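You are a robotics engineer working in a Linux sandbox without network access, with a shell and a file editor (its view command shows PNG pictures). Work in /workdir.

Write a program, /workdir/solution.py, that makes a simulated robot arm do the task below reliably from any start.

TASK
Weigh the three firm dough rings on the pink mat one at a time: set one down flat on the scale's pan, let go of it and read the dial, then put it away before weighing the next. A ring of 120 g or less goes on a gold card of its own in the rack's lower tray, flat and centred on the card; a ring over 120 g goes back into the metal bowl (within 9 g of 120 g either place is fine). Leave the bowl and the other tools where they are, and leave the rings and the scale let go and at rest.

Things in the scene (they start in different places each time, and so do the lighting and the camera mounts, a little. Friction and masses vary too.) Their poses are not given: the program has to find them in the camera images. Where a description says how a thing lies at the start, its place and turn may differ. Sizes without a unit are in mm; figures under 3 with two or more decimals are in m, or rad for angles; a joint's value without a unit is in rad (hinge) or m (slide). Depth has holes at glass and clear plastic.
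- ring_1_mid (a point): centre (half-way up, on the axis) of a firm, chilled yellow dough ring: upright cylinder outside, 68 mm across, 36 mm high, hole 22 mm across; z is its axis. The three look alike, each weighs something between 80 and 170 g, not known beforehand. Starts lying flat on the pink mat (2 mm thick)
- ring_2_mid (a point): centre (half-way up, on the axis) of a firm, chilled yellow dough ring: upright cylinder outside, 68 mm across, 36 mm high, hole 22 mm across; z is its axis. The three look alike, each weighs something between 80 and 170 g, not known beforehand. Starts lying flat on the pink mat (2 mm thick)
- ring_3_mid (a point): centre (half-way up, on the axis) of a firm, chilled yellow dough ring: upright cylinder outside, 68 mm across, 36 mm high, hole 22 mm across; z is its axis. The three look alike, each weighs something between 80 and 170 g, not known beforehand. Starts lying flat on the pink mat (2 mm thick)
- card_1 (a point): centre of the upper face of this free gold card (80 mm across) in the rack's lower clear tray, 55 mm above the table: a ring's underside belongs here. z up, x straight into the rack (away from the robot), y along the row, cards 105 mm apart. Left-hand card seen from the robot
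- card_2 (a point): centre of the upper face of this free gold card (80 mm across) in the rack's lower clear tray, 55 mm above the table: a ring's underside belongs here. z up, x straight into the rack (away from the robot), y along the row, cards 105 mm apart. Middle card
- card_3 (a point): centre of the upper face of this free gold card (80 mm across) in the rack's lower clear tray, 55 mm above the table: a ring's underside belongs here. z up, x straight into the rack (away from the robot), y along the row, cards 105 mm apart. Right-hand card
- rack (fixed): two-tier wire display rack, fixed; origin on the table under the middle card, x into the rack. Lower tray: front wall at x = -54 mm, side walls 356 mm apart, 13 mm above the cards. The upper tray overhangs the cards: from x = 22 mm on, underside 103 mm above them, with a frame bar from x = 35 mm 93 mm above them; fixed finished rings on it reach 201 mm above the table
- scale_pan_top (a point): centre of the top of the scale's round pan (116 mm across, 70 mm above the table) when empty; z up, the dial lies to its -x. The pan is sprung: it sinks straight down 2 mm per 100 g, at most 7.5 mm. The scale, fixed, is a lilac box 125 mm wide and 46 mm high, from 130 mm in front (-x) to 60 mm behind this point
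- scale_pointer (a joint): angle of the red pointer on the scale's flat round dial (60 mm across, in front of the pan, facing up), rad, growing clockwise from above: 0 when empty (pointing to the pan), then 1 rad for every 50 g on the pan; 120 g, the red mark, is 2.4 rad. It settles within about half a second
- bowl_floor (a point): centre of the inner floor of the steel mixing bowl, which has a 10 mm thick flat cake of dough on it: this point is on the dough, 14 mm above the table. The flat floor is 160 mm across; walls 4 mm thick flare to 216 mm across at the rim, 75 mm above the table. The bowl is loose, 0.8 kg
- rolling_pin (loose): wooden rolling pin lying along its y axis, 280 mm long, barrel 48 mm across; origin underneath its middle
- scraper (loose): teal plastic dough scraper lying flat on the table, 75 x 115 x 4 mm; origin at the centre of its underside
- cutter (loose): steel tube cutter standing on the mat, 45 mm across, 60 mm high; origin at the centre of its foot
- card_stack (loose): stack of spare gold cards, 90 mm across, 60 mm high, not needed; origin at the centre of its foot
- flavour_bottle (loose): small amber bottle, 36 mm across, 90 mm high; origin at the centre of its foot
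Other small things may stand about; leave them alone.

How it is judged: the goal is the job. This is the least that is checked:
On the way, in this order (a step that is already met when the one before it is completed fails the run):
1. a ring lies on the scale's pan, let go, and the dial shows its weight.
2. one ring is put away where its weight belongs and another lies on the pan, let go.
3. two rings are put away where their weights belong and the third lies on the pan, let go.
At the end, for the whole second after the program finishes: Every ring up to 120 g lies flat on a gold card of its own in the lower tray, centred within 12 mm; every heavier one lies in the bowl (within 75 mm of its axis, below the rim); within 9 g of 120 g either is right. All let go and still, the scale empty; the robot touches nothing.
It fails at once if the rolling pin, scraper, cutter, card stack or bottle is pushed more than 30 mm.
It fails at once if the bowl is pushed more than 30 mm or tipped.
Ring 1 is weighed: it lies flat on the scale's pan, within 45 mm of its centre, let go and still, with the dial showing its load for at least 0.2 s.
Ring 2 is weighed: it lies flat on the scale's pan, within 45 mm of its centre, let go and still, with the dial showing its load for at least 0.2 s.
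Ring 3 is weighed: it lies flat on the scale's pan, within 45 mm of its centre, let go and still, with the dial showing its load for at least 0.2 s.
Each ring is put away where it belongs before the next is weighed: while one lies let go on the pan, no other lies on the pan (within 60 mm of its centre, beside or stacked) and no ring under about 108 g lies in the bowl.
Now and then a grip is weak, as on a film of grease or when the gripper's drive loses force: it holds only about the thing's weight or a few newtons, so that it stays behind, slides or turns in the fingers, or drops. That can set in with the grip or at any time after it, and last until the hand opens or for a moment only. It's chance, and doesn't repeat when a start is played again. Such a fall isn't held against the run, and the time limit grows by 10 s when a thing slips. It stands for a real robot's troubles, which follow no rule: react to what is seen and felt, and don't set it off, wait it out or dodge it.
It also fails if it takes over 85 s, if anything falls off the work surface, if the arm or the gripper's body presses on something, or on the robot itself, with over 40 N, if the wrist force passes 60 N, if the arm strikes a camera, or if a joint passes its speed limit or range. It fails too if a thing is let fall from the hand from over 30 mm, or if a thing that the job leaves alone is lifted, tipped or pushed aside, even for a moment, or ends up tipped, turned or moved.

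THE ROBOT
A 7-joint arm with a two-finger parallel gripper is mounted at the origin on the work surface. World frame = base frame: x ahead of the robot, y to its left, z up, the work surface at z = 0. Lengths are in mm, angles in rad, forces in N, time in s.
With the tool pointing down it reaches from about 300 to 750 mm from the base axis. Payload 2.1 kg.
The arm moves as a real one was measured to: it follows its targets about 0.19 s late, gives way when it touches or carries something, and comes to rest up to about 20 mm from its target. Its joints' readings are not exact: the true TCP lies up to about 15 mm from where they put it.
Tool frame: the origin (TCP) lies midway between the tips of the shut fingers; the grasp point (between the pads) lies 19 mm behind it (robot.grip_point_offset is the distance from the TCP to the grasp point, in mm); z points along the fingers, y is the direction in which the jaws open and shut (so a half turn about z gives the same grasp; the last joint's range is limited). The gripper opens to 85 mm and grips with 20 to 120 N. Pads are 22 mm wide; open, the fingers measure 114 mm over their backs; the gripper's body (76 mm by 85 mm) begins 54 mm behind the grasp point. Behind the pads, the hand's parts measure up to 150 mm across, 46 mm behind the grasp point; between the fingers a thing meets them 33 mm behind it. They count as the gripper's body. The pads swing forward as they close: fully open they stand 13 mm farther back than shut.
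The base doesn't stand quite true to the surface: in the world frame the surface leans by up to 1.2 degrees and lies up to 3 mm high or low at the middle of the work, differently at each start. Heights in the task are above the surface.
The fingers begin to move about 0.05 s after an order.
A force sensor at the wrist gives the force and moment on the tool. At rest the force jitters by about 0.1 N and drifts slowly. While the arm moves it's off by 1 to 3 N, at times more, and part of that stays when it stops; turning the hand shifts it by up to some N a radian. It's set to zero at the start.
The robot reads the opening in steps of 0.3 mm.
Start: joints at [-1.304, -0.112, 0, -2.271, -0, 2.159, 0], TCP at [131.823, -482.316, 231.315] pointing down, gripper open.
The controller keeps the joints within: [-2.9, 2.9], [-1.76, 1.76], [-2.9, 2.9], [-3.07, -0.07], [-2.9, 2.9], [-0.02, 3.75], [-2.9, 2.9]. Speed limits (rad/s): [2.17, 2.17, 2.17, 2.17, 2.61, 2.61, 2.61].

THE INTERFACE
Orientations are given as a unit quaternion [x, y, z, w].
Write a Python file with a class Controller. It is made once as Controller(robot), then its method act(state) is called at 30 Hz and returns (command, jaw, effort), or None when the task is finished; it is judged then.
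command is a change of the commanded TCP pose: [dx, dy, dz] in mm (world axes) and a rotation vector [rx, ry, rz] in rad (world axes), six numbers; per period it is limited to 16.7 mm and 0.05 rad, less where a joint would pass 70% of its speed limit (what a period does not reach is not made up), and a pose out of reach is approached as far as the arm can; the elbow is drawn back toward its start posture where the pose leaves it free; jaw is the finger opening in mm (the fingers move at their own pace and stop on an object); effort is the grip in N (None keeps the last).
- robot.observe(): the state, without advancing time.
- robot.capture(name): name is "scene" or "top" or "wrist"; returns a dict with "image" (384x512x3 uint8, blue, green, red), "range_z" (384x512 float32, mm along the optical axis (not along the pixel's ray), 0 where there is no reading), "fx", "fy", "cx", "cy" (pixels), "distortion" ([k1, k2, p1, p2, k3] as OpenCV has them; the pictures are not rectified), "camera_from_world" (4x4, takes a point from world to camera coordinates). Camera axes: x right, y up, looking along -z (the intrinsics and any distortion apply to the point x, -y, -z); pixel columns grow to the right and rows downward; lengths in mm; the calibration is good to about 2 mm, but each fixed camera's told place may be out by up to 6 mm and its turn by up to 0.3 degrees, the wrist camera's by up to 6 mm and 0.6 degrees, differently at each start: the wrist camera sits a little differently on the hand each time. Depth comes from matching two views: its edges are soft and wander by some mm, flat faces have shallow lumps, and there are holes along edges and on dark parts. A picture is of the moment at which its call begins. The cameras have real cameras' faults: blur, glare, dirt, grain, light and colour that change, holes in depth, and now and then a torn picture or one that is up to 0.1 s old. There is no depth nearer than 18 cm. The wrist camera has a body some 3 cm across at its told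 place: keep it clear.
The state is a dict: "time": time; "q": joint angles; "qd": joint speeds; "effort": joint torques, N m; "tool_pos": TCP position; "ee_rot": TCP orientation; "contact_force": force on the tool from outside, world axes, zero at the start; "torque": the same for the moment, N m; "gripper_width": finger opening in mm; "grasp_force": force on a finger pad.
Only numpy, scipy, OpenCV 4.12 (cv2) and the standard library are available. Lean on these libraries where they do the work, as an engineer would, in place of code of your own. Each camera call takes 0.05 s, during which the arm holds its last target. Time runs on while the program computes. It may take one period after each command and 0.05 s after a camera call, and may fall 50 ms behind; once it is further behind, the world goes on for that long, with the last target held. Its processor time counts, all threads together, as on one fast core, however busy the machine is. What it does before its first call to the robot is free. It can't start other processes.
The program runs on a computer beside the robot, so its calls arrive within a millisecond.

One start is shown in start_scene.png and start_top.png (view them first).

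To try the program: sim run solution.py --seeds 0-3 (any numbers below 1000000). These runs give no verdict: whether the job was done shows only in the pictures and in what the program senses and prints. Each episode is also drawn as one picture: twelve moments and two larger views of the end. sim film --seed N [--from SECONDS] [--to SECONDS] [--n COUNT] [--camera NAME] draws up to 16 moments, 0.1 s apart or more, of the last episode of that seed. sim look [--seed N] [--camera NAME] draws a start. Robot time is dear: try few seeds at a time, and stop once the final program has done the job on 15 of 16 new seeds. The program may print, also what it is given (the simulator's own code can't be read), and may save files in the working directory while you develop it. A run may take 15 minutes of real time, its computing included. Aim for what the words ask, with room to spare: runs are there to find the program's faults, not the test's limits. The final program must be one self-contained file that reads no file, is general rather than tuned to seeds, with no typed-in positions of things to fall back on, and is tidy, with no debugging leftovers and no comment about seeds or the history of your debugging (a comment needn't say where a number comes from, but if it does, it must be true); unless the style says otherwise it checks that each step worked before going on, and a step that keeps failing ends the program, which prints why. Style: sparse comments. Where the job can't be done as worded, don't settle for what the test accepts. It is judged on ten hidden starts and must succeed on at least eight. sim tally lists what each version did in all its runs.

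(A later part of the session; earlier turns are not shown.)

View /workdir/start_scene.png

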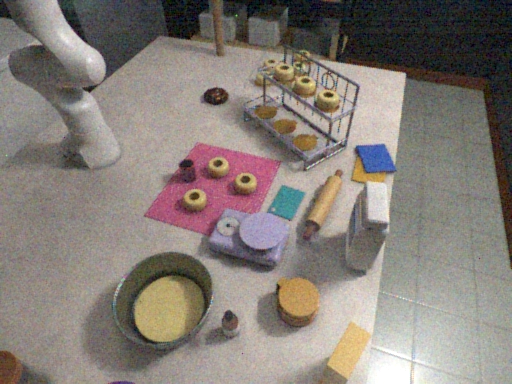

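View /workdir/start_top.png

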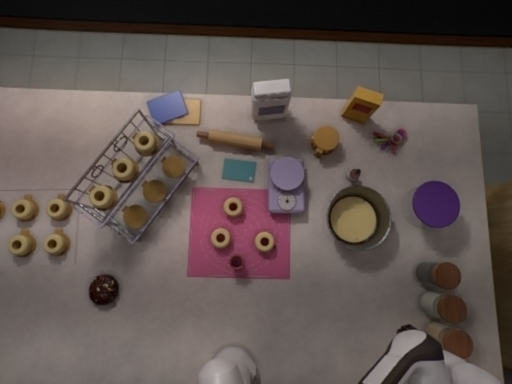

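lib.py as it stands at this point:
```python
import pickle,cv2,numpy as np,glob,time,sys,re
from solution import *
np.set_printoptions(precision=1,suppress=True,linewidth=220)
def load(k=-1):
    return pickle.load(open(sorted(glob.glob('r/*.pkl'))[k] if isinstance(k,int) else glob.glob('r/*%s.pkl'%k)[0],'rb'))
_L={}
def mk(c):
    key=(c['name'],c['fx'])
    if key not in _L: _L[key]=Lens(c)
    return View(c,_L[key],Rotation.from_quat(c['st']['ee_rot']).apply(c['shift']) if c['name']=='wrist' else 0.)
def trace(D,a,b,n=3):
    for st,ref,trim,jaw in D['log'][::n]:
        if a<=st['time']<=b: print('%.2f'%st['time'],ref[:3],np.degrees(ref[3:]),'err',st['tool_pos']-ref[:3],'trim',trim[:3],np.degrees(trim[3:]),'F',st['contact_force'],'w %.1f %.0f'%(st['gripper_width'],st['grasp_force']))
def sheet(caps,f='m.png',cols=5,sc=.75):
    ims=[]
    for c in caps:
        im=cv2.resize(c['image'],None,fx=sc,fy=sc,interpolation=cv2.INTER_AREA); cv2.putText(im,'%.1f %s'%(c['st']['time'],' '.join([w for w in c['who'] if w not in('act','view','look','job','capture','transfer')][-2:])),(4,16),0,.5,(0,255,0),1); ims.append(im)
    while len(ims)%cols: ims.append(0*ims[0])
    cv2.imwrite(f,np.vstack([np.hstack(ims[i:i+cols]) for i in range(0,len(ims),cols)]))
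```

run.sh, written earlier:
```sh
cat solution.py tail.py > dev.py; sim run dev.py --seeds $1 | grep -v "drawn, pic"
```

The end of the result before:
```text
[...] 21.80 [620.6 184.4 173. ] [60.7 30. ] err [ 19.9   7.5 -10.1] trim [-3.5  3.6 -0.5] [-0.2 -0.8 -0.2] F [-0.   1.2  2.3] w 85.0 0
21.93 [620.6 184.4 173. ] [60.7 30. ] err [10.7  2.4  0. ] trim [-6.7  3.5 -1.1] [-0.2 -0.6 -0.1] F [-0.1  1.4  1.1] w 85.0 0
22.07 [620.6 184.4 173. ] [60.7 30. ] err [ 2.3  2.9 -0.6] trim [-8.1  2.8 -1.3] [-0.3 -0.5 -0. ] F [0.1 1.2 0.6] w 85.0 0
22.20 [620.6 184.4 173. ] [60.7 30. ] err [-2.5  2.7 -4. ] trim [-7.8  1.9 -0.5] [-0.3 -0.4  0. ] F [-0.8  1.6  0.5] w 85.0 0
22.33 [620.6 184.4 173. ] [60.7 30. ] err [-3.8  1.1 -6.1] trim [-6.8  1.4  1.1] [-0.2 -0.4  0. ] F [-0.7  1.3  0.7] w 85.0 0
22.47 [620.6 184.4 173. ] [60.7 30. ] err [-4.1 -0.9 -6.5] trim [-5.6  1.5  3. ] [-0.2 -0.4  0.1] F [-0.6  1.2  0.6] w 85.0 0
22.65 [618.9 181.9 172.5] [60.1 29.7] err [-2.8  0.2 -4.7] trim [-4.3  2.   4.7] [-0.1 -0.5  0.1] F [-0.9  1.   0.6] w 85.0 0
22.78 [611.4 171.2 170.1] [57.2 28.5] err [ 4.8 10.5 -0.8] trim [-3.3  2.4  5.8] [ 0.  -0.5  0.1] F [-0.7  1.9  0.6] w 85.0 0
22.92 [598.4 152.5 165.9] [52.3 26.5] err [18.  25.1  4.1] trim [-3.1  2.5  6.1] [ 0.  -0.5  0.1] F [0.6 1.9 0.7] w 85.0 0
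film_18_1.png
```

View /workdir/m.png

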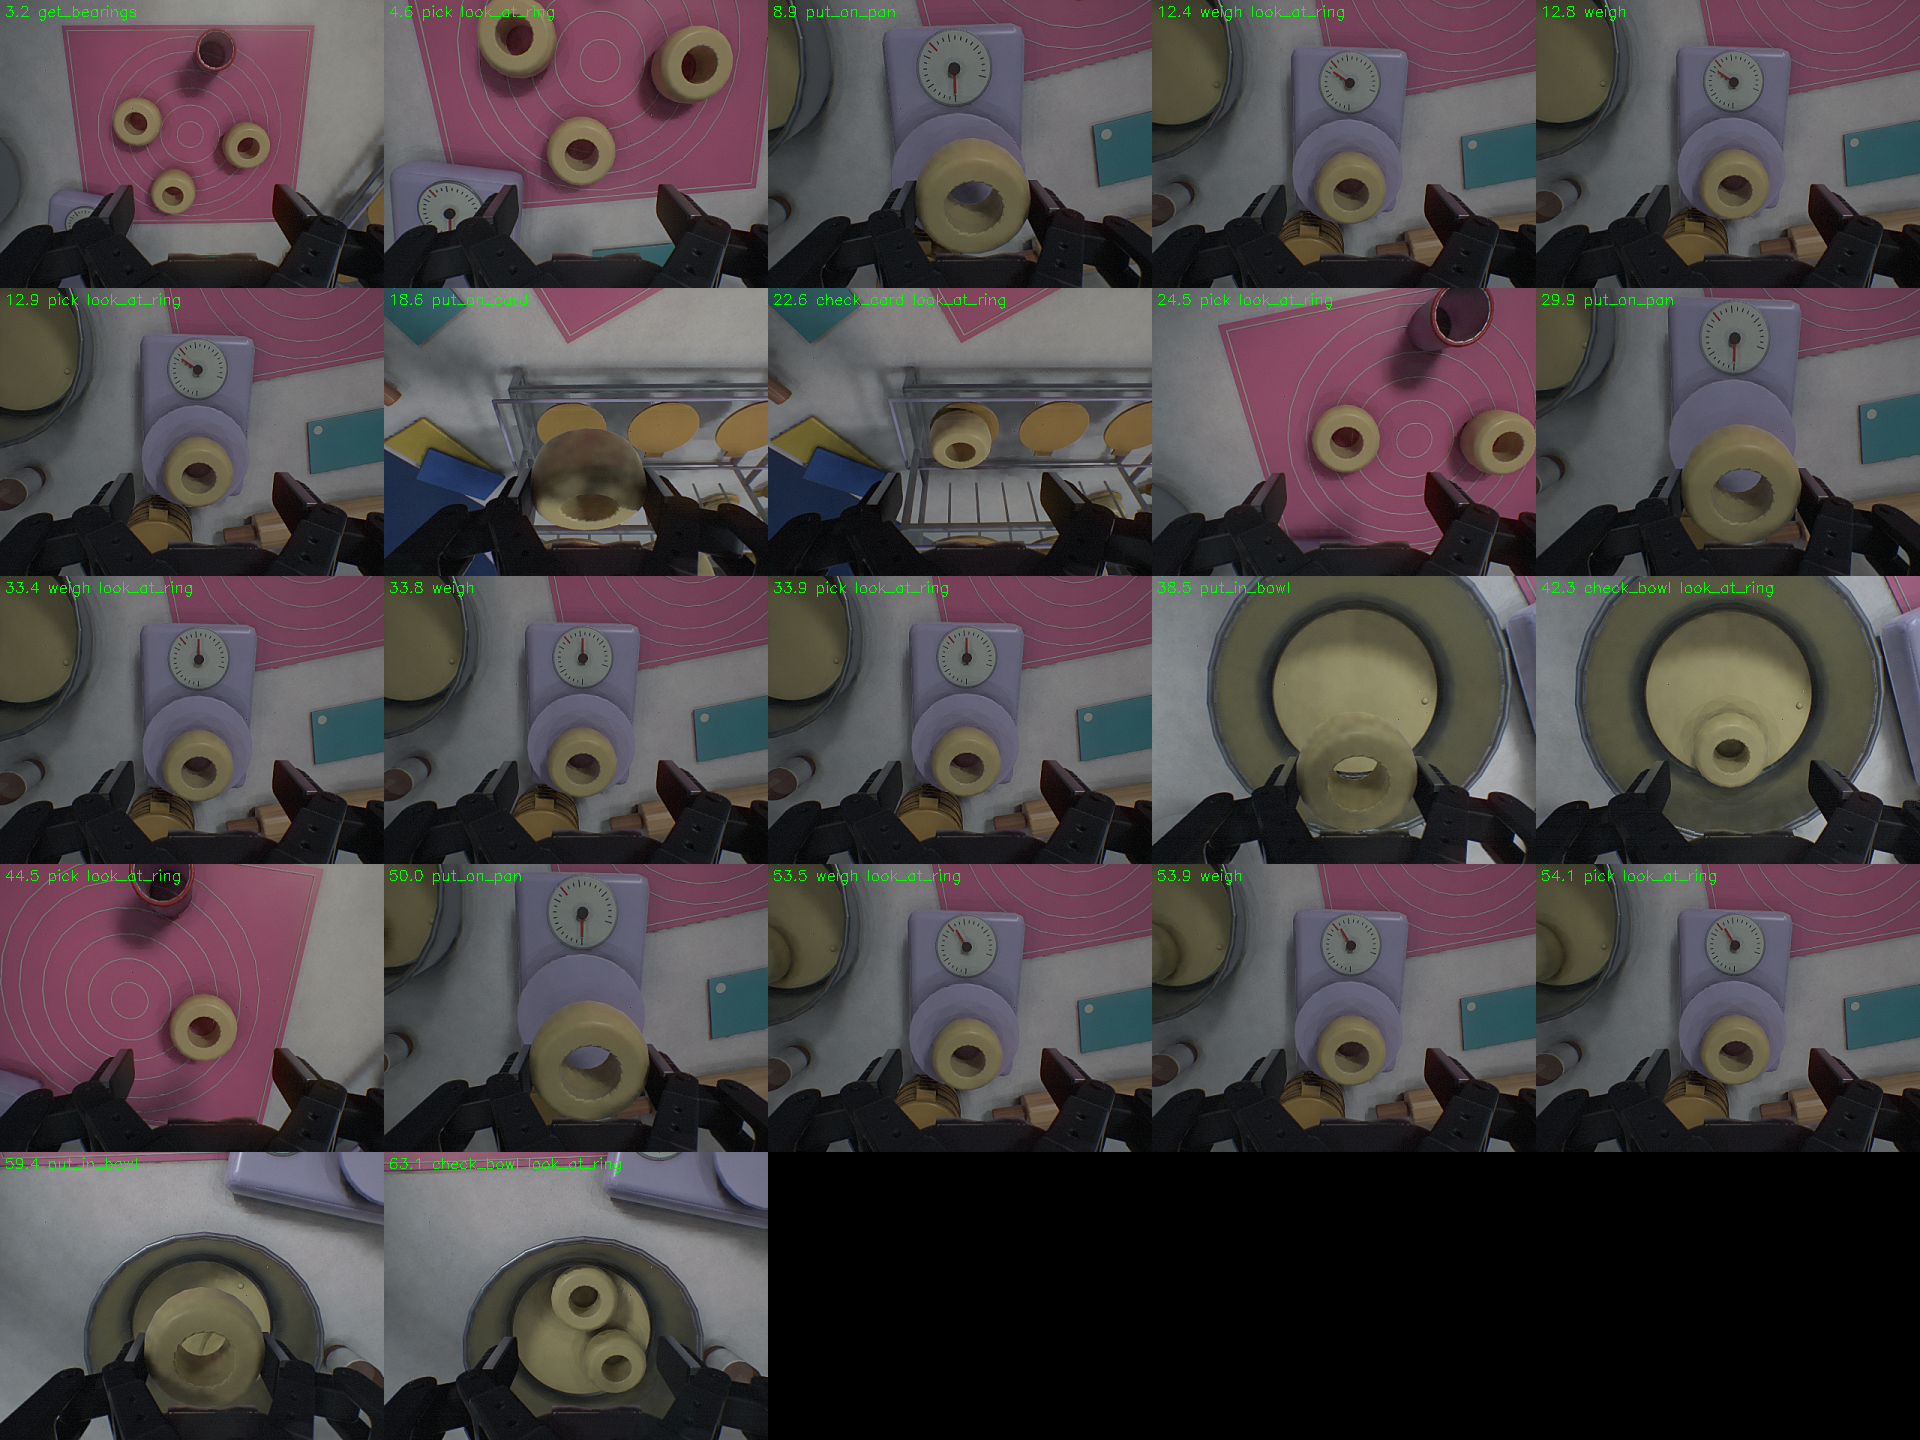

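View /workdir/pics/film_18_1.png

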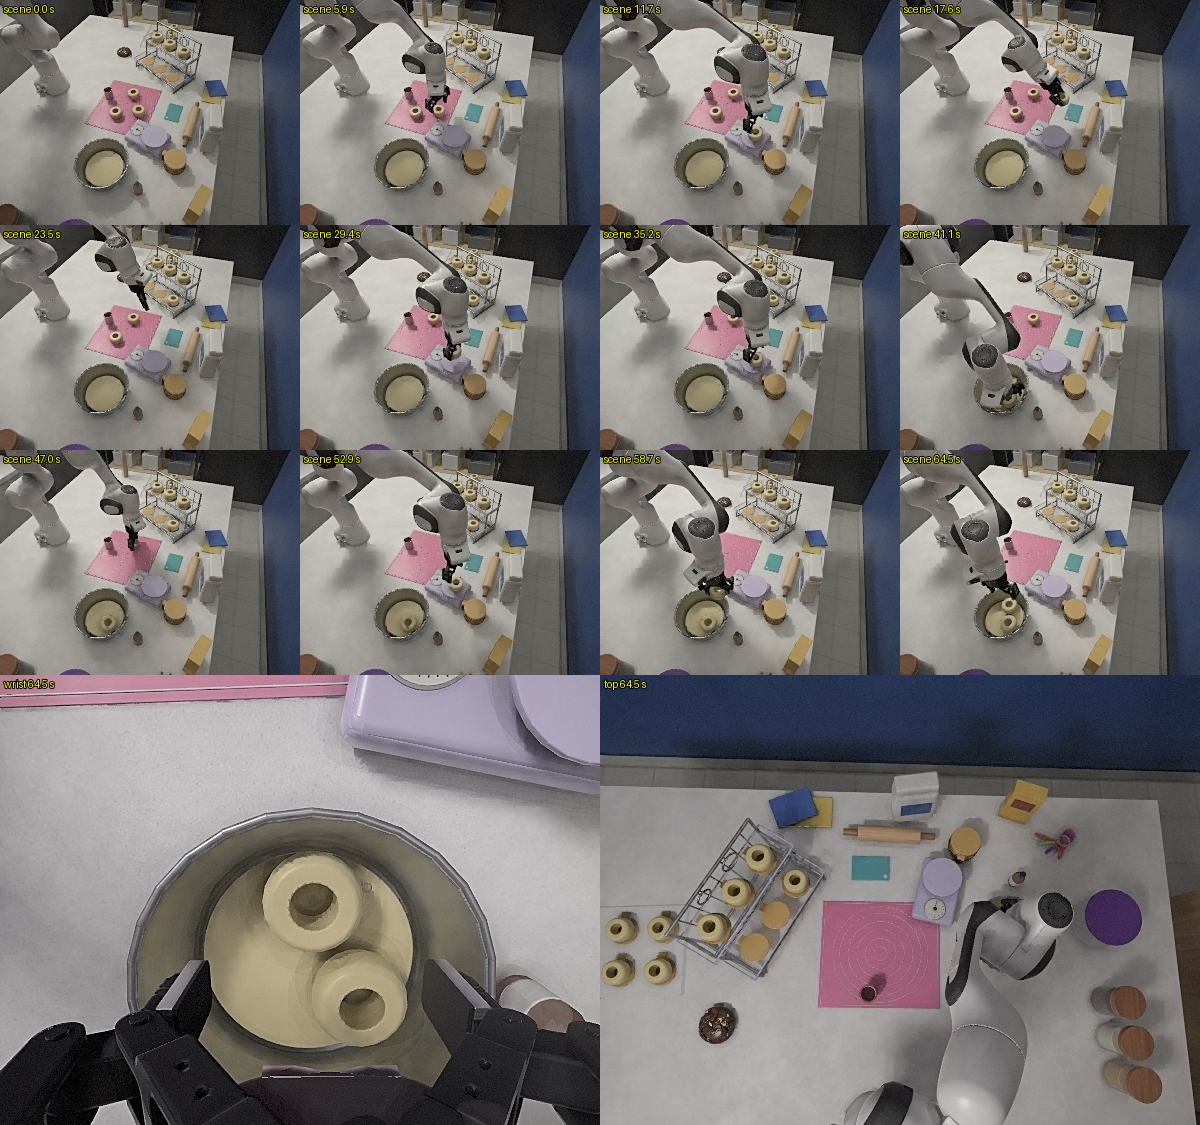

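```bash
cd /workdir; sh run.sh 2-5; cat > st.py <<'E'
from lib import *
for k in sys.argv[1:]:
    D=load(int(k) if k[0]=='-' else k); print('==',k,D['caps'][-1]['shift'])
    T=np.array([l[0]['time'] for l in D['log']]); F=np.array([np.linalg.norm(l[0]['contact_force']) for l in D['log']])
    Q=np.array([abs(l[0]['qd'])/[2.17,2.17,2.17,2.17,2.61,2.61,2.61] for l in D['log']])
    print(' F>6:',[(round(float(T[i]),1),round(float(F[i])),round(D['log'][i][0]['gripper_width'])) for i in np.where(F>6)[0]][:25])
    print(' qd>.62:',sorted({(int(T[i]),int(Q[i].argmax())+1) for i in np.where(Q.max(1)>.62)[0]}),'trim max',np.abs([l[2] for l in D['log']]).max(0)*[1,1,1,57,57,57])
    print(' room',[round(float(e[2][2])) for e in D['ev'] if e[1]=='plan'])
    for c in D['caps']:
        if c['holding'] and c['name']=='wrist':
            A=Rotation.from_quat(c['st']['ee_rot']).as_matrix(); h=fit_held(mk(c),c['st']['tool_pos'],A,c['seat'],c['ref'][4])
            print('  %.1f'%c['st']['time'],[w for w in c['who'] if 'put' in w],c['seat'],None if h is None else (h[0]-c['seat'],round(np.degrees(h[1]-c['ref'][4]))))
E
python3 st.py -5 -4 -3 -2 -1
```

```text
seed 2: ran (72.11 s, 0.34 s of it while the program computed)
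  peaks (forces smoothed over 0.04 s; joint_speed as a share of its limit): {'wrist_N': 37.74, 'joint_speed': 0.7}
  printed:
    r/1799222920_9839.pkl
     13.0 s  ring 1 weighs 148 g
     21.9 s  ring 1 lies in the bowl, 45 mm off its axis
     32.7 s  ring 2 weighs 131 g
     42.1 s  ring 2 lies in the bowl, 45 mm off its axis
     54.2 s  ring 3 weighs 117 g
     61.2 s  ring 3: the hand touched something
     67.6 s  ring 3 does not lie as it should
     69.5 s  ring 3: the hand touched something
     70.3 s  ring 3: the hand touched something
     70.8 s  ring 3: the hand touched something
     70.8 s  giving up: ring 3 could not be moved to its place in 5 attempts
seed 3: ran (65.08 s, 0.2 s of it while the program computed)
  peaks (forces smoothed over 0.04 s; joint_speed as a share of its limit): {'wrist_N': 13.09, 'joint_speed': 0.69}
  printed:
    r/1799222920_9838.pkl
     12.7 s  ring 3 weighs 163 g
     22.0 s  ring 3 lies in the bowl, 47 mm off its axis
     32.7 s  ring 1 weighs 153 g
     42.3 s  ring 1 lies in the bowl, 48 mm off its axis
     54.4 s  ring 2 weighs 124 g
     63.6 s  ring 2 lies in the bowl, 46 mm off its axis
     63.6 s  all three rings are weighed and put away
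seed 4: stopped at 93.57 s: the program stopped with an error, or used up its computing time (93.57 s, 1.16 s of it while the program computed)
  peaks (forces smoothed over 0.04 s; joint_speed as a share of its limit): {'wrist_N': 12.19, 'joint_speed': 0.7}
  printed:
    Traceback (most recent call last):
      File "/workdir/dev.py", line 958, in act
        if out is None or (st['time']>83 and len(s._log)%45==0): s._save()
                                                                 ~~~~~~~^^
      File "/workdir/dev.py", line 952, in _save
        _pk.dump(dict(log=s._log,caps=[dict(c,rings=[tuple(r) for r in c['rings']],seat=np.array(c['seat'])) for c in s._caps],ev=s._ev),open(s._name,'wb'))
        ~~~~~~~~^^^^^^^^^^^^^^^^^^^^^^^^^^^^^^^^^^^^^^^^^^^^^^^^^^^^^^^^^^^^^^^^^^^^^^^^^^^^^^^^^^^^^^^^^^^^^^^^^^^^^^^^^^^^^^^^^^^^^^^^^^^^^^^^^^^^^^^^^^^^
    OSError: [Errno 27] File too large
    r/1799222920_9840.pkl
      8.8 s  the ring has slid 1 mm and turned 17 deg in the fingers
     13.0 s  ring 1 weighs 122 g
     16.8 s  ring 1 slipped out of the fingers
     23.9 s  ring 1 slipped out of the fingers
     32.2 s  the ring has slid 4 mm and turned 17 deg in the fingers
     35.4 s  ring 1 lies in the bowl, 48 mm off its axis
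     42.1 s  the ring has slid 1 mm and turned 18 deg in the fingers
     46.3 s  ring 3 weighs 114 g
     55.4 s  ring 3 lies on card 3, 3.1 mm off its centre
     62.4 s  the ring has slid 1 mm and turned 19 deg in the fingers
     66.5 s  ring 2 weighs 99 g
     76.2 s  ring 2 does not lie as it should
     81.8 s  the ring has slid 6 mm and turned -4 deg in the fingers
     87.6 s  ring 2: cannot make out the ring
     92.1 s  ring 2: cannot make out the ring
seed 5: ran (72.12 s, 0.25 s of it while the program computed)
  peaks (forces smoothed over 0.04 s; joint_speed as a share of its limit): {'wrist_N': 12.64, 'joint_speed': 0.7}
  printed:
    r/1799222920_9843.pkl
      8.8 s  the ring has slid 2 mm and turned 17 deg in the fingers
     13.2 s  ring 3 weighs 131 g
     19.4 s  the ring has slid 5 mm and turned -2 deg in the fingers
     23.1 s  ring 3 lies in the bowl, 47 mm off its axis
     33.4 s  ring 2 weighs 116 g
     44.5 s  ring 2 lies on card 3, 3.6 mm off its centre
     51.3 s  the ring has slid 2 mm and turned 20 deg in the fingers
     55.6 s  ring 1 weighs 155 g
     70.6 s  ring 1 lies in the bowl, 43 mm off its axis
     70.6 s  all three rings are weighed and put away
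4 run
== -5 [-2.6 -4.6  0.1]
 F>6: [(20.7, 9, 66), (47.3, 37, 66)]
 qd>.62: [(13, 6), (17, 3), (28, 4)] trim max [12.1  6.8  9.1  1.1  1.8  1.2]
 room [38, 30, 99, 65, 50, 51, 99, 78, 66, 69, 99, 79]
  8.9 ['put_on_pan'] [ -1.7   0.  -13.5] (array([-0.1, -0. ,  3.1]), -1)
  18.6 ['put_on_card'] [ -1.9   0.  -13. ] (array([ 0.1, -0. ,  1. ]), -3)
  29.9 ['put_on_pan'] [ -3.6  -0.  -16.2] (array([-0.6,  0. ,  0.2]), 2)
  38.5 ['put_in_bowl'] [ -2.8   0.  -18.6] (array([-2.5,  0. ,  2.5]), 1)
  50.0 ['put_on_pan'] [ -3.7  -0.  -16.5] (array([-0.,  0., -0.]), 3)
  59.4 ['put_in_bowl'] [ -3.    0.  -18.6] (array([-2.7,  0. ,  2. ]), -5)
== -4 [ 0.2 -0.5  1.5]
 F>6: [(6.7, 45, 66), (20.3, 14, 67), (26.5, 22, 66)]
 qd>.62: [(27, 4), (37, 7)] trim max [10.7 10.7  7.1  1.3  1.7  1.4]
 room [23, 24, 27, 26, 29, 31, 25, 24, 89, 74, 26, 25]
  8.9 ['put_on_pan'] [ -1.3   0.  -13.7] (array([ 1.6, -0. ,  3. ]), 1)
  18.3 ['put_in_bowl'] [ -1.3   0.  -17.6] (array([-4.4,  0. ,  3.4]), -5)
  28.8 ['put_on_pan'] [ -3.9  -0.  -16.2] (array([2.6, 0. , 3.1]), 1)
  38.6 ['put_in_bowl'] [ -1.2   0.  -17.5] (array([-3.5,  0. ,  2.3]), -5)
  50.8 ['put_on_pan'] [ -0.8   0.  -12.9] (array([ 3.8, -0. ,  1.4]), 11)
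  59.9 ['put_in_bowl'] [ -0.9   0.  -17.1] (array([-2.5, -0. ,  1.2]), -5)
== -3 [-4.4  0.3 -1.6]
 F>6: [(26.7, 25, 66), (47.5, 45, 66), (60.8, 10, 66), (64.7, 9, 66), (69.1, 50, 85), (69.1, 13, 85), (69.2, 20, 85), (69.2, 23, 85), (69.2, 22, 85), (69.2, 24, 85), (69.3, 24, 85), (69.3, 27, 85), (69.3, 28, 85), (69.4, 29, 85), (69.4, 28, 85), (69.5, 27, 85), (69.5, 26, 85), (69.5, 26, 85), (69.5, 24, 85), (69.6, 24, 85), (69.6, 24, 85), (69.7, 26, 85), (69.7, 27, 85), (69.7, 21, 85), (69.8, 17, 85)]
 qd>.62: [(54, 6), (55, 6), (58, 3), (59, 3), (68, 4), (68, 5), (68, 7)] trim max [13.1 12.3 18.4  3.1  4.6  2.1]
 room [26, 23, 30, 30, 34, 34, 88, 87, 47, 50, 72, 72, 0]
  9.2 ['put_on_pan'] [ -1.9  -0.  -13.5] (array([2.3, 0. , 3.9]), 0)
  18.2 ['put_in_bowl'] [ -2.8  -0.  -18.6] (array([-3.5,  0. ,  3.7]), -9)
  29.0 ['put_on_pan'] [ -4.2   0.  -15.8] (array([ 2.1, -0. ,  3.6]), 2)
  38.4 ['put_in_bowl'] [ -2.9  -0.  -18.6] (array([-2.6,  0. ,  1.6]), -6)
  50.4 ['put_on_pan'] [ -3.9  -0.  -16.1] (array([2., 0., 3.]), 0)
  59.9 ['put_on_card'] [ -1.9   0.  -13. ] (array([2.2, 0. , 5.4]), -8)
  62.7 ['put_on_card'] [ -1.9   0.  -13. ] (array([-0.2, -0. ,  3.4]), -7)
Traceback (most recent call last):
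  File "/workdir/st.py", line 3, in <module>
    D=load(int(k) if k[0]=='-' else k); print('==',k,D['caps'][-1]['shift'])
  File "/workdir/lib.py", line 5, in load
    return pickle.load(open(sorted(glob.glob('r/*.pkl'))[k] if isinstance(k,int) else glob.glob('r/*%s.pkl'%k)[0],'rb'))
           ~~~~~~~~~~~^^^^^^^^^^^^^^^^^^^^^^^^^^^^^^^^^^^^^^^^^^^^^^^^^^^^^^^^^^^^^^^^^^^^^^^^^^^^^^^^^^^^^^^^^^^^^^^^^^
_pickle.UnpicklingError: pickle data was truncated
```

```bash
cd /workdir; ls -la r; python3 -c "
from lib import *
D=load('9839'); trace(D,59.5,71,4); sheet([c for c in D['caps'] if c['st']['time']>54],cols=3,sc=1)
for c in D['caps'][-6:]: print(c['st']['time'],c['places']['rack'],c['rings'][2])
print([e for e in D['ev'] if e[0]>54])"; sim film --seed 2 --from 59.5 --to 70.5 --n 16 --camera scene
```

View /workdir/m.png

```text
total 273292
drwxr-xr-x 2 agent agent     4096 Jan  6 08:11 .
drwxr-xr-x 5 agent agent     4096 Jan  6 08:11 ..
-rw-r--r-- 1 agent agent 11147068 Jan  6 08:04 1799222630_5006.pkl
-rw-r--r-- 1 agent agent 42134933 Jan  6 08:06 1799222703_5919.pkl
-rw-r--r-- 1 agent agent 38405893 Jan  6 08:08 1799222798_8006.pkl
-rw-r--r-- 1 agent agent 38419627 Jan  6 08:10 1799222920_9838.pkl
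-rw-r--r-- 1 agent agent 42677452 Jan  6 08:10 1799222920_9839.pkl
-rw-r--r-- 1 agent agent 67108864 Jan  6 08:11 1799222920_9840.pkl
-rw-r--r-- 1 agent agent 39936030 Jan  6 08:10 1799222920_9843.pkl
59.59 [578.4 161.8 172.7] [48.1 30. ] err [ 15.1 -26.   -0.5] trim [ 4.4 -2.3  3. ] [-0.3 -1.2  0.5] F [-0.3  0.9  0.1] w 65.7 67
59.73 [578.4 161.8 172.7] [48.1 30. ] err [  8.4 -11.1   1.3] trim [ 4.1 -2.3  2.8] [-0.3 -1.2  0.6] F [-1.2  0.9 -1.7] w 65.7 67
59.86 [578.4 161.8 172.7] [48.1 30. ] err [ 6.2 -8.9  1.3] trim [ 3.2 -1.7  2.4] [-0.4 -1.1  0.8] F [-0.2  0.2 -0.7] w 65.7 67
60.04 [583.2 166.  163.4] [48.1 30. ] err [  0.1 -13.2  10. ] trim [1.7 0.7 2.1] [-0.5 -1.   1. ] F [-0.4  0.6 -1. ] w 65.7 67
60.17 [595.4 176.3 140. ] [48. 30.] err [-13.1 -24.6  29.4] trim [0.5 3.4 2.4] [-0.6 -0.9  1.2] F [-0.6  0.3 -0.2] w 65.7 66
60.31 [609.3 188.1 113.5] [48. 30.] err [-25.9 -34.9  42.7] trim [0.3 6.2 3.4] [-0.5 -0.9  1.2] F [-0.9 -0.7 -1.5] w 65.7 67
60.44 [618.3 195.8  96.1] [47.9 30. ] err [-26.6 -30.3  42.2] trim [0.6 8.1 4.3] [-0.3 -0.9  1.2] F [0.5 0.5 1.7] w 65.7 67
60.58 [623.4 201.2  83.6] [47.9 30. ] err [-23.  -19.4  32.7] trim [1.3 9.  4.9] [-0.1 -0.9  1.2] F [ 1.1  0.9 -1.8] w 65.7 67
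60.71 [625.3 203.2  78.8] [47.9 30. ] err [-18.  -10.5  17.5] trim [3.  9.4 5.6] [ 0.1 -0.9  1.1] F [-0.6  1.3 -0.8] w 65.7 67
60.84 [607.7 186.7 116.6] [48. 30.] err [  6.4  11.5 -32.7] trim [4.7 9.7 6.1] [ 0.1 -1.   1. ] F [-3.3 -0.5  9.3] w 65.7 68
60.98 [607.7 186.7 116.6] [48. 30.] err [ 12.4  13.4 -32.4] trim [4.7 9.7 6.1] [ 0.1 -1.   1. ] F [-1.   0.3 -2.7] w 65.7 67
61.11 [607.7 186.7 116.6] [48. 30.] err [ 15.6  10.9 -17.2] trim [4.7 9.7 6.1] [ 0.1 -1.   1. ] F [ 0.4  0.7 -0.7] w 65.7 67
61.24 [607.4 186.4 117.2] [48. 30.] err [17.3  3.  -5.7] trim [4.  9.8 5.9] [ 0.1 -1.   1. ] F [-0.1  0.1 -0.6] w 65.7 67
61.38 [601.6 179.3 131.3] [48. 30.] err [ 21.    7.9 -17.1] trim [-0.5  9.7  6.4] [-0.  -0.9  1.2] F [-0.5  0.2 -1. ] w 65.7 67
61.51 [591.6 167.1 155.4] [47.9 30. ] err [ 25.3  22.2 -37.7] trim [-3.3  9.6  5.9] [-0.2 -0.8  1.4] F [ 0.5  0.5 -2.9] w 65.7 67
61.64 [583.9 157.6 174.2] [47.9 30. ] err [ 25.7  27.9 -38.7] trim [-4.9  8.7  5.1] [-0.4 -0.7  1.4] F [-0.   1.3 -2.6] w 65.7 67
61.77 [582.5 155.9 177.4] [47.9 30. ] err [ 20.3  15.5 -16. ] trim [-6.7  7.7  3.9] [-0.8 -0.7  1.5] F [-1.1  0.5 -0.8] w 65.7 67
61.91 [582.5 155.9 177.4] [47.9 30. ] err [12.4  2.  -1.7] trim [-9.3  7.4  3. ] [-1.1 -0.6  1.6] F [-0.3 -0.3  0.4] w 65.7 67
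62.04 [582.5 155.9 177.4] [47.9 30. ] err [ 3.   0.3 -0.9] trim [-11.    7.5   2.8] [-1.2 -0.6  1.6] F [-0.4  0.5 -1. ] w 65.7 67
62.17 [582.5 155.9 177.4] [47.9 30. ] err [-4.1  1.6 -4.2] trim [-10.5   7.2   3.6] [-1.2 -0.6  1.6] F [-0.9  0.3 -1.6] w 65.7 67
62.31 [582.5 155.9 177.4] [47.9 30. ] err [-6.4  1.  -6.2] trim [-8.8  6.8  5.3] [-1.1 -0.6  1.6] F [-0.6  0.5 -1.3] w 65.7 67
62.44 [582.5 155.9 177.4] [47.9 30. ] err [-6.4 -1.4 -7.1] trim [-6.9  6.9  7.3] [-1.  -0.7  1.7] F [-0.5  0.6 -1.2] w 65.7 67
62.58 [582.5 155.9 177.4] [47.9 30. ] err [-6.4 -3.6 -7.7] trim [-5.   7.7  9.5] [-0.8 -0.7  1.7] F [-0.7  0.4 -1. ] w 65.7 67
62.76 [586.6 160.3 168.6] [48. 30.] err [-8.8 -8.1  2.9] trim [-3.4  8.9 11.4] [-0.6 -0.8  1.7] F [-0.4  0.5 -1. ] w 65.7 67
62.89 [597.1 171.8 145.8] [48.1 30. ] err [-17.7 -18.   26.7] trim [-2.3  9.8 12.6] [-0.4 -0.8  1.7] F [-0.4  0.1 -0.8] w 65.7 67
63.02 [609.5 185.3 118.9] [48.3 30. ] err [-27.9 -24.9  49.1] trim [-1.3 10.  13. ] [-0.2 -0.9  1.7] F [-0.3  0.5 -0.4] w 65.7 67
63.16 [618.5 195.1  99.4] [48.4 30. ] err [-29.  -23.6  53. ] trim [-0.5  9.7 13. ] [-0.  -0.8  1.6] F [-0.2 -0.7  1. ] w 65.7 67
63.29 [623.6 200.7  86.9] [48.4 30. ] err [-24.5 -16.2  41.2] trim [ 0.4  9.1 13. ] [ 0.1 -0.8  1.5] F [-2.2  1.1 -2.2] w 65.7 67
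63.42 [626.6 204.1  79.2] [48.4 30. ] err [-19.2 -10.4  25.9] trim [ 1.8  8.6 13.1] [ 0.2 -0.9  1.4] F [-0.4 -1.  -1. ] w 65.7 67
63.56 [626.6 204.1  79.2] [48.4 30. ] err [-12.   -5.5  10. ] trim [ 3.8  8.6 13.3] [ 0.3 -1.   1.2] F [ 1.1  0.8 -2.1] w 65.7 67
63.69 [626.6 204.1  79.2] [48.4 30. ] err [-6.6 -3.2  3.5] trim [ 5.7  9.1 13. ] [ 0.3 -1.1  1.1] F [ 0.   0.7 -1.3] w 65.7 67
63.83 [626.6 204.1  79.2] [48.4 30. ] err [-2.4 -2.8  3.7] trim [ 6.8  9.9 12.2] [ 0.2 -1.2  0.9] F [-0.5  0.4 -1.4] w 65.7 67
63.96 [626.6 204.1  79.2] [48.4 30. ] err [ 0.1 -2.3  5.3] trim [ 7.  10.7 10.8] [ 0.1 -1.3  0.8] F [-0.4  0.5 -1. ] w 65.7 67
64.09 [626.6 204.1  79.2] [48.4 30. ] err [ 0.9 -1.2  5.4] trim [ 6.8 11.2  9.2] [ 0.1 -1.3  0.8] F [-0.6  0.2 -0.8] w 65.7 67
64.22 [626.6 204.1  79.2] [48.4 30. ] err [ 0.8 -0.1  4.1] trim [ 6.5 11.3  7.8] [ 0.1 -1.3  0.7] F [-1.   0.6 -1.2] w 65.7 67
64.36 [626.6 204.1  75.5] [48.4 30. ] err [0.7 0.5 6. ] trim [ 6.5 11.3  7.8] [ 0.1 -1.3  0.7] F [-0.8  0.7 -1.2] w 65.7 67
64.49 [626.6 204.1  71.8] [48.4 30. ] err [0.6 0.4 7.6] trim [ 6.5 11.3  7.8] [ 0.1 -1.3  0.7] F [-0.2  0.4 -0.9] w 65.7 67
64.62 [626.6 204.1  68. ] [48.4 30. ] err [0.4 0.1 8. ] trim [ 6.5 11.3  7.8] [ 0.1 -1.3  0.7] F [-0.4  0.5 -0.7] w 65.7 67
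64.76 [626.6 204.1  64.3] [48.4 30. ] err [1.4 0.  9.8] trim [ 6.5 11.3  7.8] [ 0.1 -1.3  0.7] F [-1.   0.6  2.6] w 65.7 67
64.89 [626.6 204.1  70.5] [48.4 30. ] err [2.6 0.1 3.5] trim [ 6.5 11.3  7.8] [ 0.1 -1.3  0.7] F [-0.2  0.3 -0.1] w 67.2 9
65.03 [626.3 203.8  71.1] [48.4 30. ] err [2.6 0.6 2.2] trim [ 6.4 11.3  7.6] [ 0.1 -1.3  0.7] F [-0.6  0.3  0.2] w 84.1 0
65.16 [621.  197.8  85.1] [48.4 30. ] err [  8.    6.8 -11.7] trim [ 5.6 11.2  6.9] [ 0.1 -1.3  0.7] F [-0.5  0.4  0.2] w 85.0 0
65.29 [613.  188.8 105.8] [48.4 30. ] err [ 16.6  15.1 -31.3] trim [ 4.8 10.9  6.4] [ 0.1 -1.2  0.7] F [-0.7  0.8 -1.4] w 85.0 0
65.42 [604.5 179.2 127.5] [48.4 30. ] err [ 28.1  21.4 -41.7] trim [ 3.1 10.6  5.9] [ 0.  -1.1  0.8] F [-0.   0.7 -1.2] w 85.0 0
65.56 [594.5 168.  152.3] [48.4 30. ] err [ 35.9  24.5 -46.1] trim [ 0.7 10.4  5. ] [-0.1 -1.   0.9] F [-1.5  1.2 -0.5] w 85.0 0
65.69 [586.2 158.6 173. ] [48.4 30. ] err [ 36.9  23.  -42. ] trim [-2.  10.2  4. ] [-0.2 -0.9  1. ] F [ 0.1  0.6 -0.2] w 85.0 0
65.83 [584.3 156.4 177.8] [48.4 30. ] err [ 27.8  13.1 -22.2] trim [-5.  10.1  2.9] [-0.4 -0.8  1.1] F [0.2 0.3 0.7] w 85.0 0
65.96 [584.3 156.4 177.8] [48.4 30. ] err [16.5  5.2 -5.5] trim [-8.2 10.   1.9] [-0.5 -0.7  1.2] F [0.8 0.1 1.1] w 85.0 0
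66.09 [584.3 156.4 177.8] [48.4 30. ] err [ 6.4  3.9 -1.7] trim [-10.5   9.2   1.6] [-0.6 -0.6  1.4] F [-0.4  0.3 -0.3] w 85.0 0
66.22 [584.3 156.4 177.8] [48.4 30. ] err [-0.2  2.9 -4.7] trim [-11.1   8.3   2.5] [-0.6 -0.5  1.5] F [-1.   0.3 -0.4] w 85.0 0
66.36 [584.3 156.4 177.8] [48.4 30. ] err [-2.9  1.  -7.3] trim [-10.5   7.7   4.4] [-0.5 -0.5  1.6] F [-0.5  0.3 -0.2] w 85.0 0
66.49 [584.3 156.4 177.8] [48.4 30. ] err [-3.3 -1.2 -7.7] trim [-9.5  7.8  6.7] [-0.4 -0.6  1.6] F [-0.6  0.3 -0.4] w 85.0 0
66.62 [584.3 156.4 177.8] [48.4 30. ] err [-3.6 -2.7 -6.9] trim [-8.5  8.5  8.8] [-0.2 -0.6  1.7] F [-0.3  0.7 -0.3] w 85.0 0
66.87 [584.5 155.8 178.3] [48.4 30. ] err [-4.2 -1.9 -4.4] trim [-7.4  9.3 10.2] [-0.1 -0.7  1.8] F [-0.7  0.6 -0. ] w 85.0 0
67.11 [589.5 145.6 185.9] [48.4 30. ] err [ -9.4   8.5 -10.8] trim [-6.1 10.  11. ] [ 0.1 -0.7  1.8] F [-0.5  0.7 -0.5] w 85.0 0
67.24 [592.8 138.9 190.8] [48.4 30. ] err [-10.7  12.  -12.9] trim [-5.  10.7 11.7] [ 0.2 -0.7  1.9] F [-1.   1.5 -0.9] w 85.0 0
67.38 [592.8 138.9 190.8] [48.4 30. ] err [-4.9  3.1 -5.4] trim [-4.2 11.1 12.3] [ 0.3 -0.8  1.9] F [-0.   0.2  0.3] w 85.0 0
67.51 [592.8 138.9 190.8] [48.4 30. ] err [-0.7 -2.5 -0.2] trim [-3.7 11.6 12.7] [ 0.4 -0.8  2. ] F [-0.9  0.1  0.2] w 85.0 0
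67.64 [592.9 139.  190.8] [48.4 29.9] err [ 0.1 -2.2  0.9] trim [-3.7 12.3 12.5] [ 0.4 -0.8  2.1] F [-0.6  0.1  0.2] w 85.0 0
67.92 [595.2 142.3 189.1] [48.1 27.5] err [-3.1 -2.   2.3] trim [-3.5 12.  12.3] [ 0.4 -0.7  2.1] F [-0.3  0.7 -0. ] w 85.0 0
68.05 [600.5 149.5 185.3] [47.6 22.1] err [-8.8 -9.   6.2] trim [-3.3 11.8 12.2] [ 0.4 -0.7  2.1] F [-1.1 -0.4  0.2] w 85.0 0
68.18 [608.1 160.  179.8] [46.7 14.4] err [-17.1 -17.2  12.3] trim [-3.2 11.8 12.1] [ 0.5 -0.7  2. ] F [ 0.3 -0.3  0.7] w 85.0 0
68.32 [617.3 172.6 173.3] [45.8  5.1] err [-25.7 -20.   18.7] trim [-3.1 11.7 12. ] [ 0.5 -0.7  2. ] F [ 0.2 -1.4 -0.5] w 85.0 0
68.45 [627.  185.9 166.3] [44.7 -4.7] err [-33.8 -19.7  23.8] trim [-2.9 11.6 11.9] [ 0.5 -0.7  2. ] F [-1.  -0.2 -0.7] w 85.0 0
68.58 [636.2 198.5 159.8] [ 43.7 -14.1] err [-37.6 -18.5  27.8] trim [-2.8 11.5 11.8] [ 0.5 -0.7  2. ] F [-1.4  1.1  1. ] w 85.0 0
68.72 [643.9 209.1 154.2] [ 42.9 -21.9] err [-38.6 -18.9  27.5] trim [-2.7 11.4 11.7] [ 0.5 -0.7  1.9] F [-0.6  2.1  0.8] w 85.0 0
68.85 [649.3 216.5 150.4] [ 42.3 -27.3] err [-41.3 -20.7  19.1] trim [-2.5 11.2 11.7] [ 0.4 -0.7  1.9] F [1.1 2.5 0.6] w 85.0 0
68.98 [651.8 220.  148.6] [ 42.1 -29.9] err [-44.8 -20.9   4.4] trim [-2.1 11.1 11.8] [ 0.4 -0.6  1.9] F [0.2 1.7 1.6] w 85.0 0
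69.12 [632.9 194.  162.1] [ 44.1 -10.7] err [-27.3   6.  -19.8] trim [-1.7 11.1 12. ] [ 0.3 -0.6  1.9] F [-12.2  -3.1  -0.1] w 85.0 2
69.25 [632.9 194.  162.1] [ 44.1 -10.7] err [-28.3   4.4 -18. ] trim [-1.7 11.1 12. ] [ 0.3 -0.6  1.9] F [-22.5  -6.5  -4.6] w 85.0 9
69.38 [632.9 194.  162.1] [ 44.1 -10.7] err [-27.4   4.7 -18.5] trim [-1.7 11.1 12. ] [ 0.3 -0.6  1.9] F [-27.9  -5.9  -2.7] w 85.0 9
69.52 [633.3 194.3 165.1] [ 44.1 -10.7] err [-26.5   5.7 -22.6] trim [-0.4 10.8 13. ] [ 0.5 -0.9  1.8] F [-24.   -2.7  -8.8] w 85.0 8
69.65 [636.  197.  185.4] [ 44.1 -10.7] err [-28.2   3.9 -43.1] trim [ 6.8  8.7 17.2] [ 1.7 -2.7  1.6] F [-22.8  -3.5 -11.6] w 85.0 8
69.78 [639.4 200.3 210.4] [ 44.1 -10.7] err [-23.3  -1.6 -59.7] trim [11.9  6.7 18.2] [ 2.6 -4.   1.4] F [-12.9  -5.3  -6.1] w 85.0 5
69.92 [632.9 194.  162.1] [ 44.1 -10.7] err [ 3.2  0.9 17.3] trim [13.1  6.3 18.4] [ 3.1 -4.6  1.3] F [-1.5 -2.6 -4.1] w 85.0 0
70.05 [632.9 194.  162.1] [ 44.1 -10.7] err [26.4  7.6 51.5] trim [13.1  6.3 18.4] [ 3.1 -4.6  1.3] F [0.4 0.7 4.5] w 85.0 0
70.18 [632.9 194.  162.1] [ 44.1 -10.7] err [33.1 10.6 43.7] trim [13.1  6.3 18.4] [ 3.1 -4.6  1.3] F [-1.2  2.8  2.5] w 85.0 0
70.32 [633.  194.1 162.9] [ 44.1 -10.7] err [33.   8.9 38.8] trim [11.7  6.2 18.4] [ 3.1 -4.5  1.3] F [-0.5  1.2  3.4] w 85.0 0
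70.45 [639.7 200.6 212.7] [ 44.1 -10.7] err [ 26.2   2.  -12.7] trim [11.7  6.2 18.4] [ 3.1 -4.5  1.3] F [-1.5 -1.4 19. ] w 85.0 11
70.58 [639.7 200.6 212.7] [ 44.1 -10.7] err [24.9  1.3 -5.9] trim [11.7  6.2 18.4] [ 3.1 -4.5  1.3] F [-1.4 -0.1 -0.9] w 85.0 0
70.72 [639.7 200.6 212.7] [ 44.1 -10.7] err [25.9  4.4  5. ] trim [11.7  6.2 18.4] [ 3.1 -4.5  1.3] F [-0.2  0.6  0.7] w 85.0 0
54.3917 [537.3 273.3  58.5   0.8] (array([ 679.7, -188.7,   92.1]), array([-0., -0.,  1.]))
59.9417 [537.3 273.3  58.5   0.8] (array([ 679.8, -188.9,   92.1]), array([-0., -0.,  1.]))
62.6583 [541.9 267.5  63.2   0.8] (array([ 679.8, -188.9,   92.1]), array([-0., -0.,  1.]))
66.675 [542.7 267.7  63.6   0.8] (array([623.2, 198. ,  84.3]), array([0., 0., 1.]))
66.9167 [542.7 267.7  63.6   0.8] (array([623.2, 198. ,  84.3]), array([0., 0., 1.]))
67.6917 [542.7 267.7  63.6   0.8] (array([623.2, 198. ,  84.3]), array([0., 0., 1.]))
[(54.1917, 'say', 'ring 3 weighs 117 g'), (54.1917, 'plan', (array([ 686.4, -190.5,   80.1,   -0.3,    0.5]), np.float64(0.5235987755982988), np.float64(71.81025167909354))), (54.3417, 'plan', (array([ 686.5, -190.7,   80.1,   -0.3,    0.5]), np.float64(0.5235987755982988), np.float64(71.78170666019203))), (61.2417, 'say', 'ring 3: the hand touched something'), (67.6417, 'say', 'ring 3 does not lie as it should'), (67.6417, 'plan', (array([614.8, 186.7,  61.9,   0.7,  -0.5]), np.float64(0.5145560409457741), np.float64(0.0))), (69.4833, 'say', 'ring 3: the hand touched something'), (70.3167, 'say', 'ring 3: the hand touched something'), (70.75, 'say', 'ring 3: the hand touched something'), (70.75, 'say', 'giving up: ring 3 could not be moved to its place in 5 attempts')]
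picture: /workdir/pics/part_0_2.png
```

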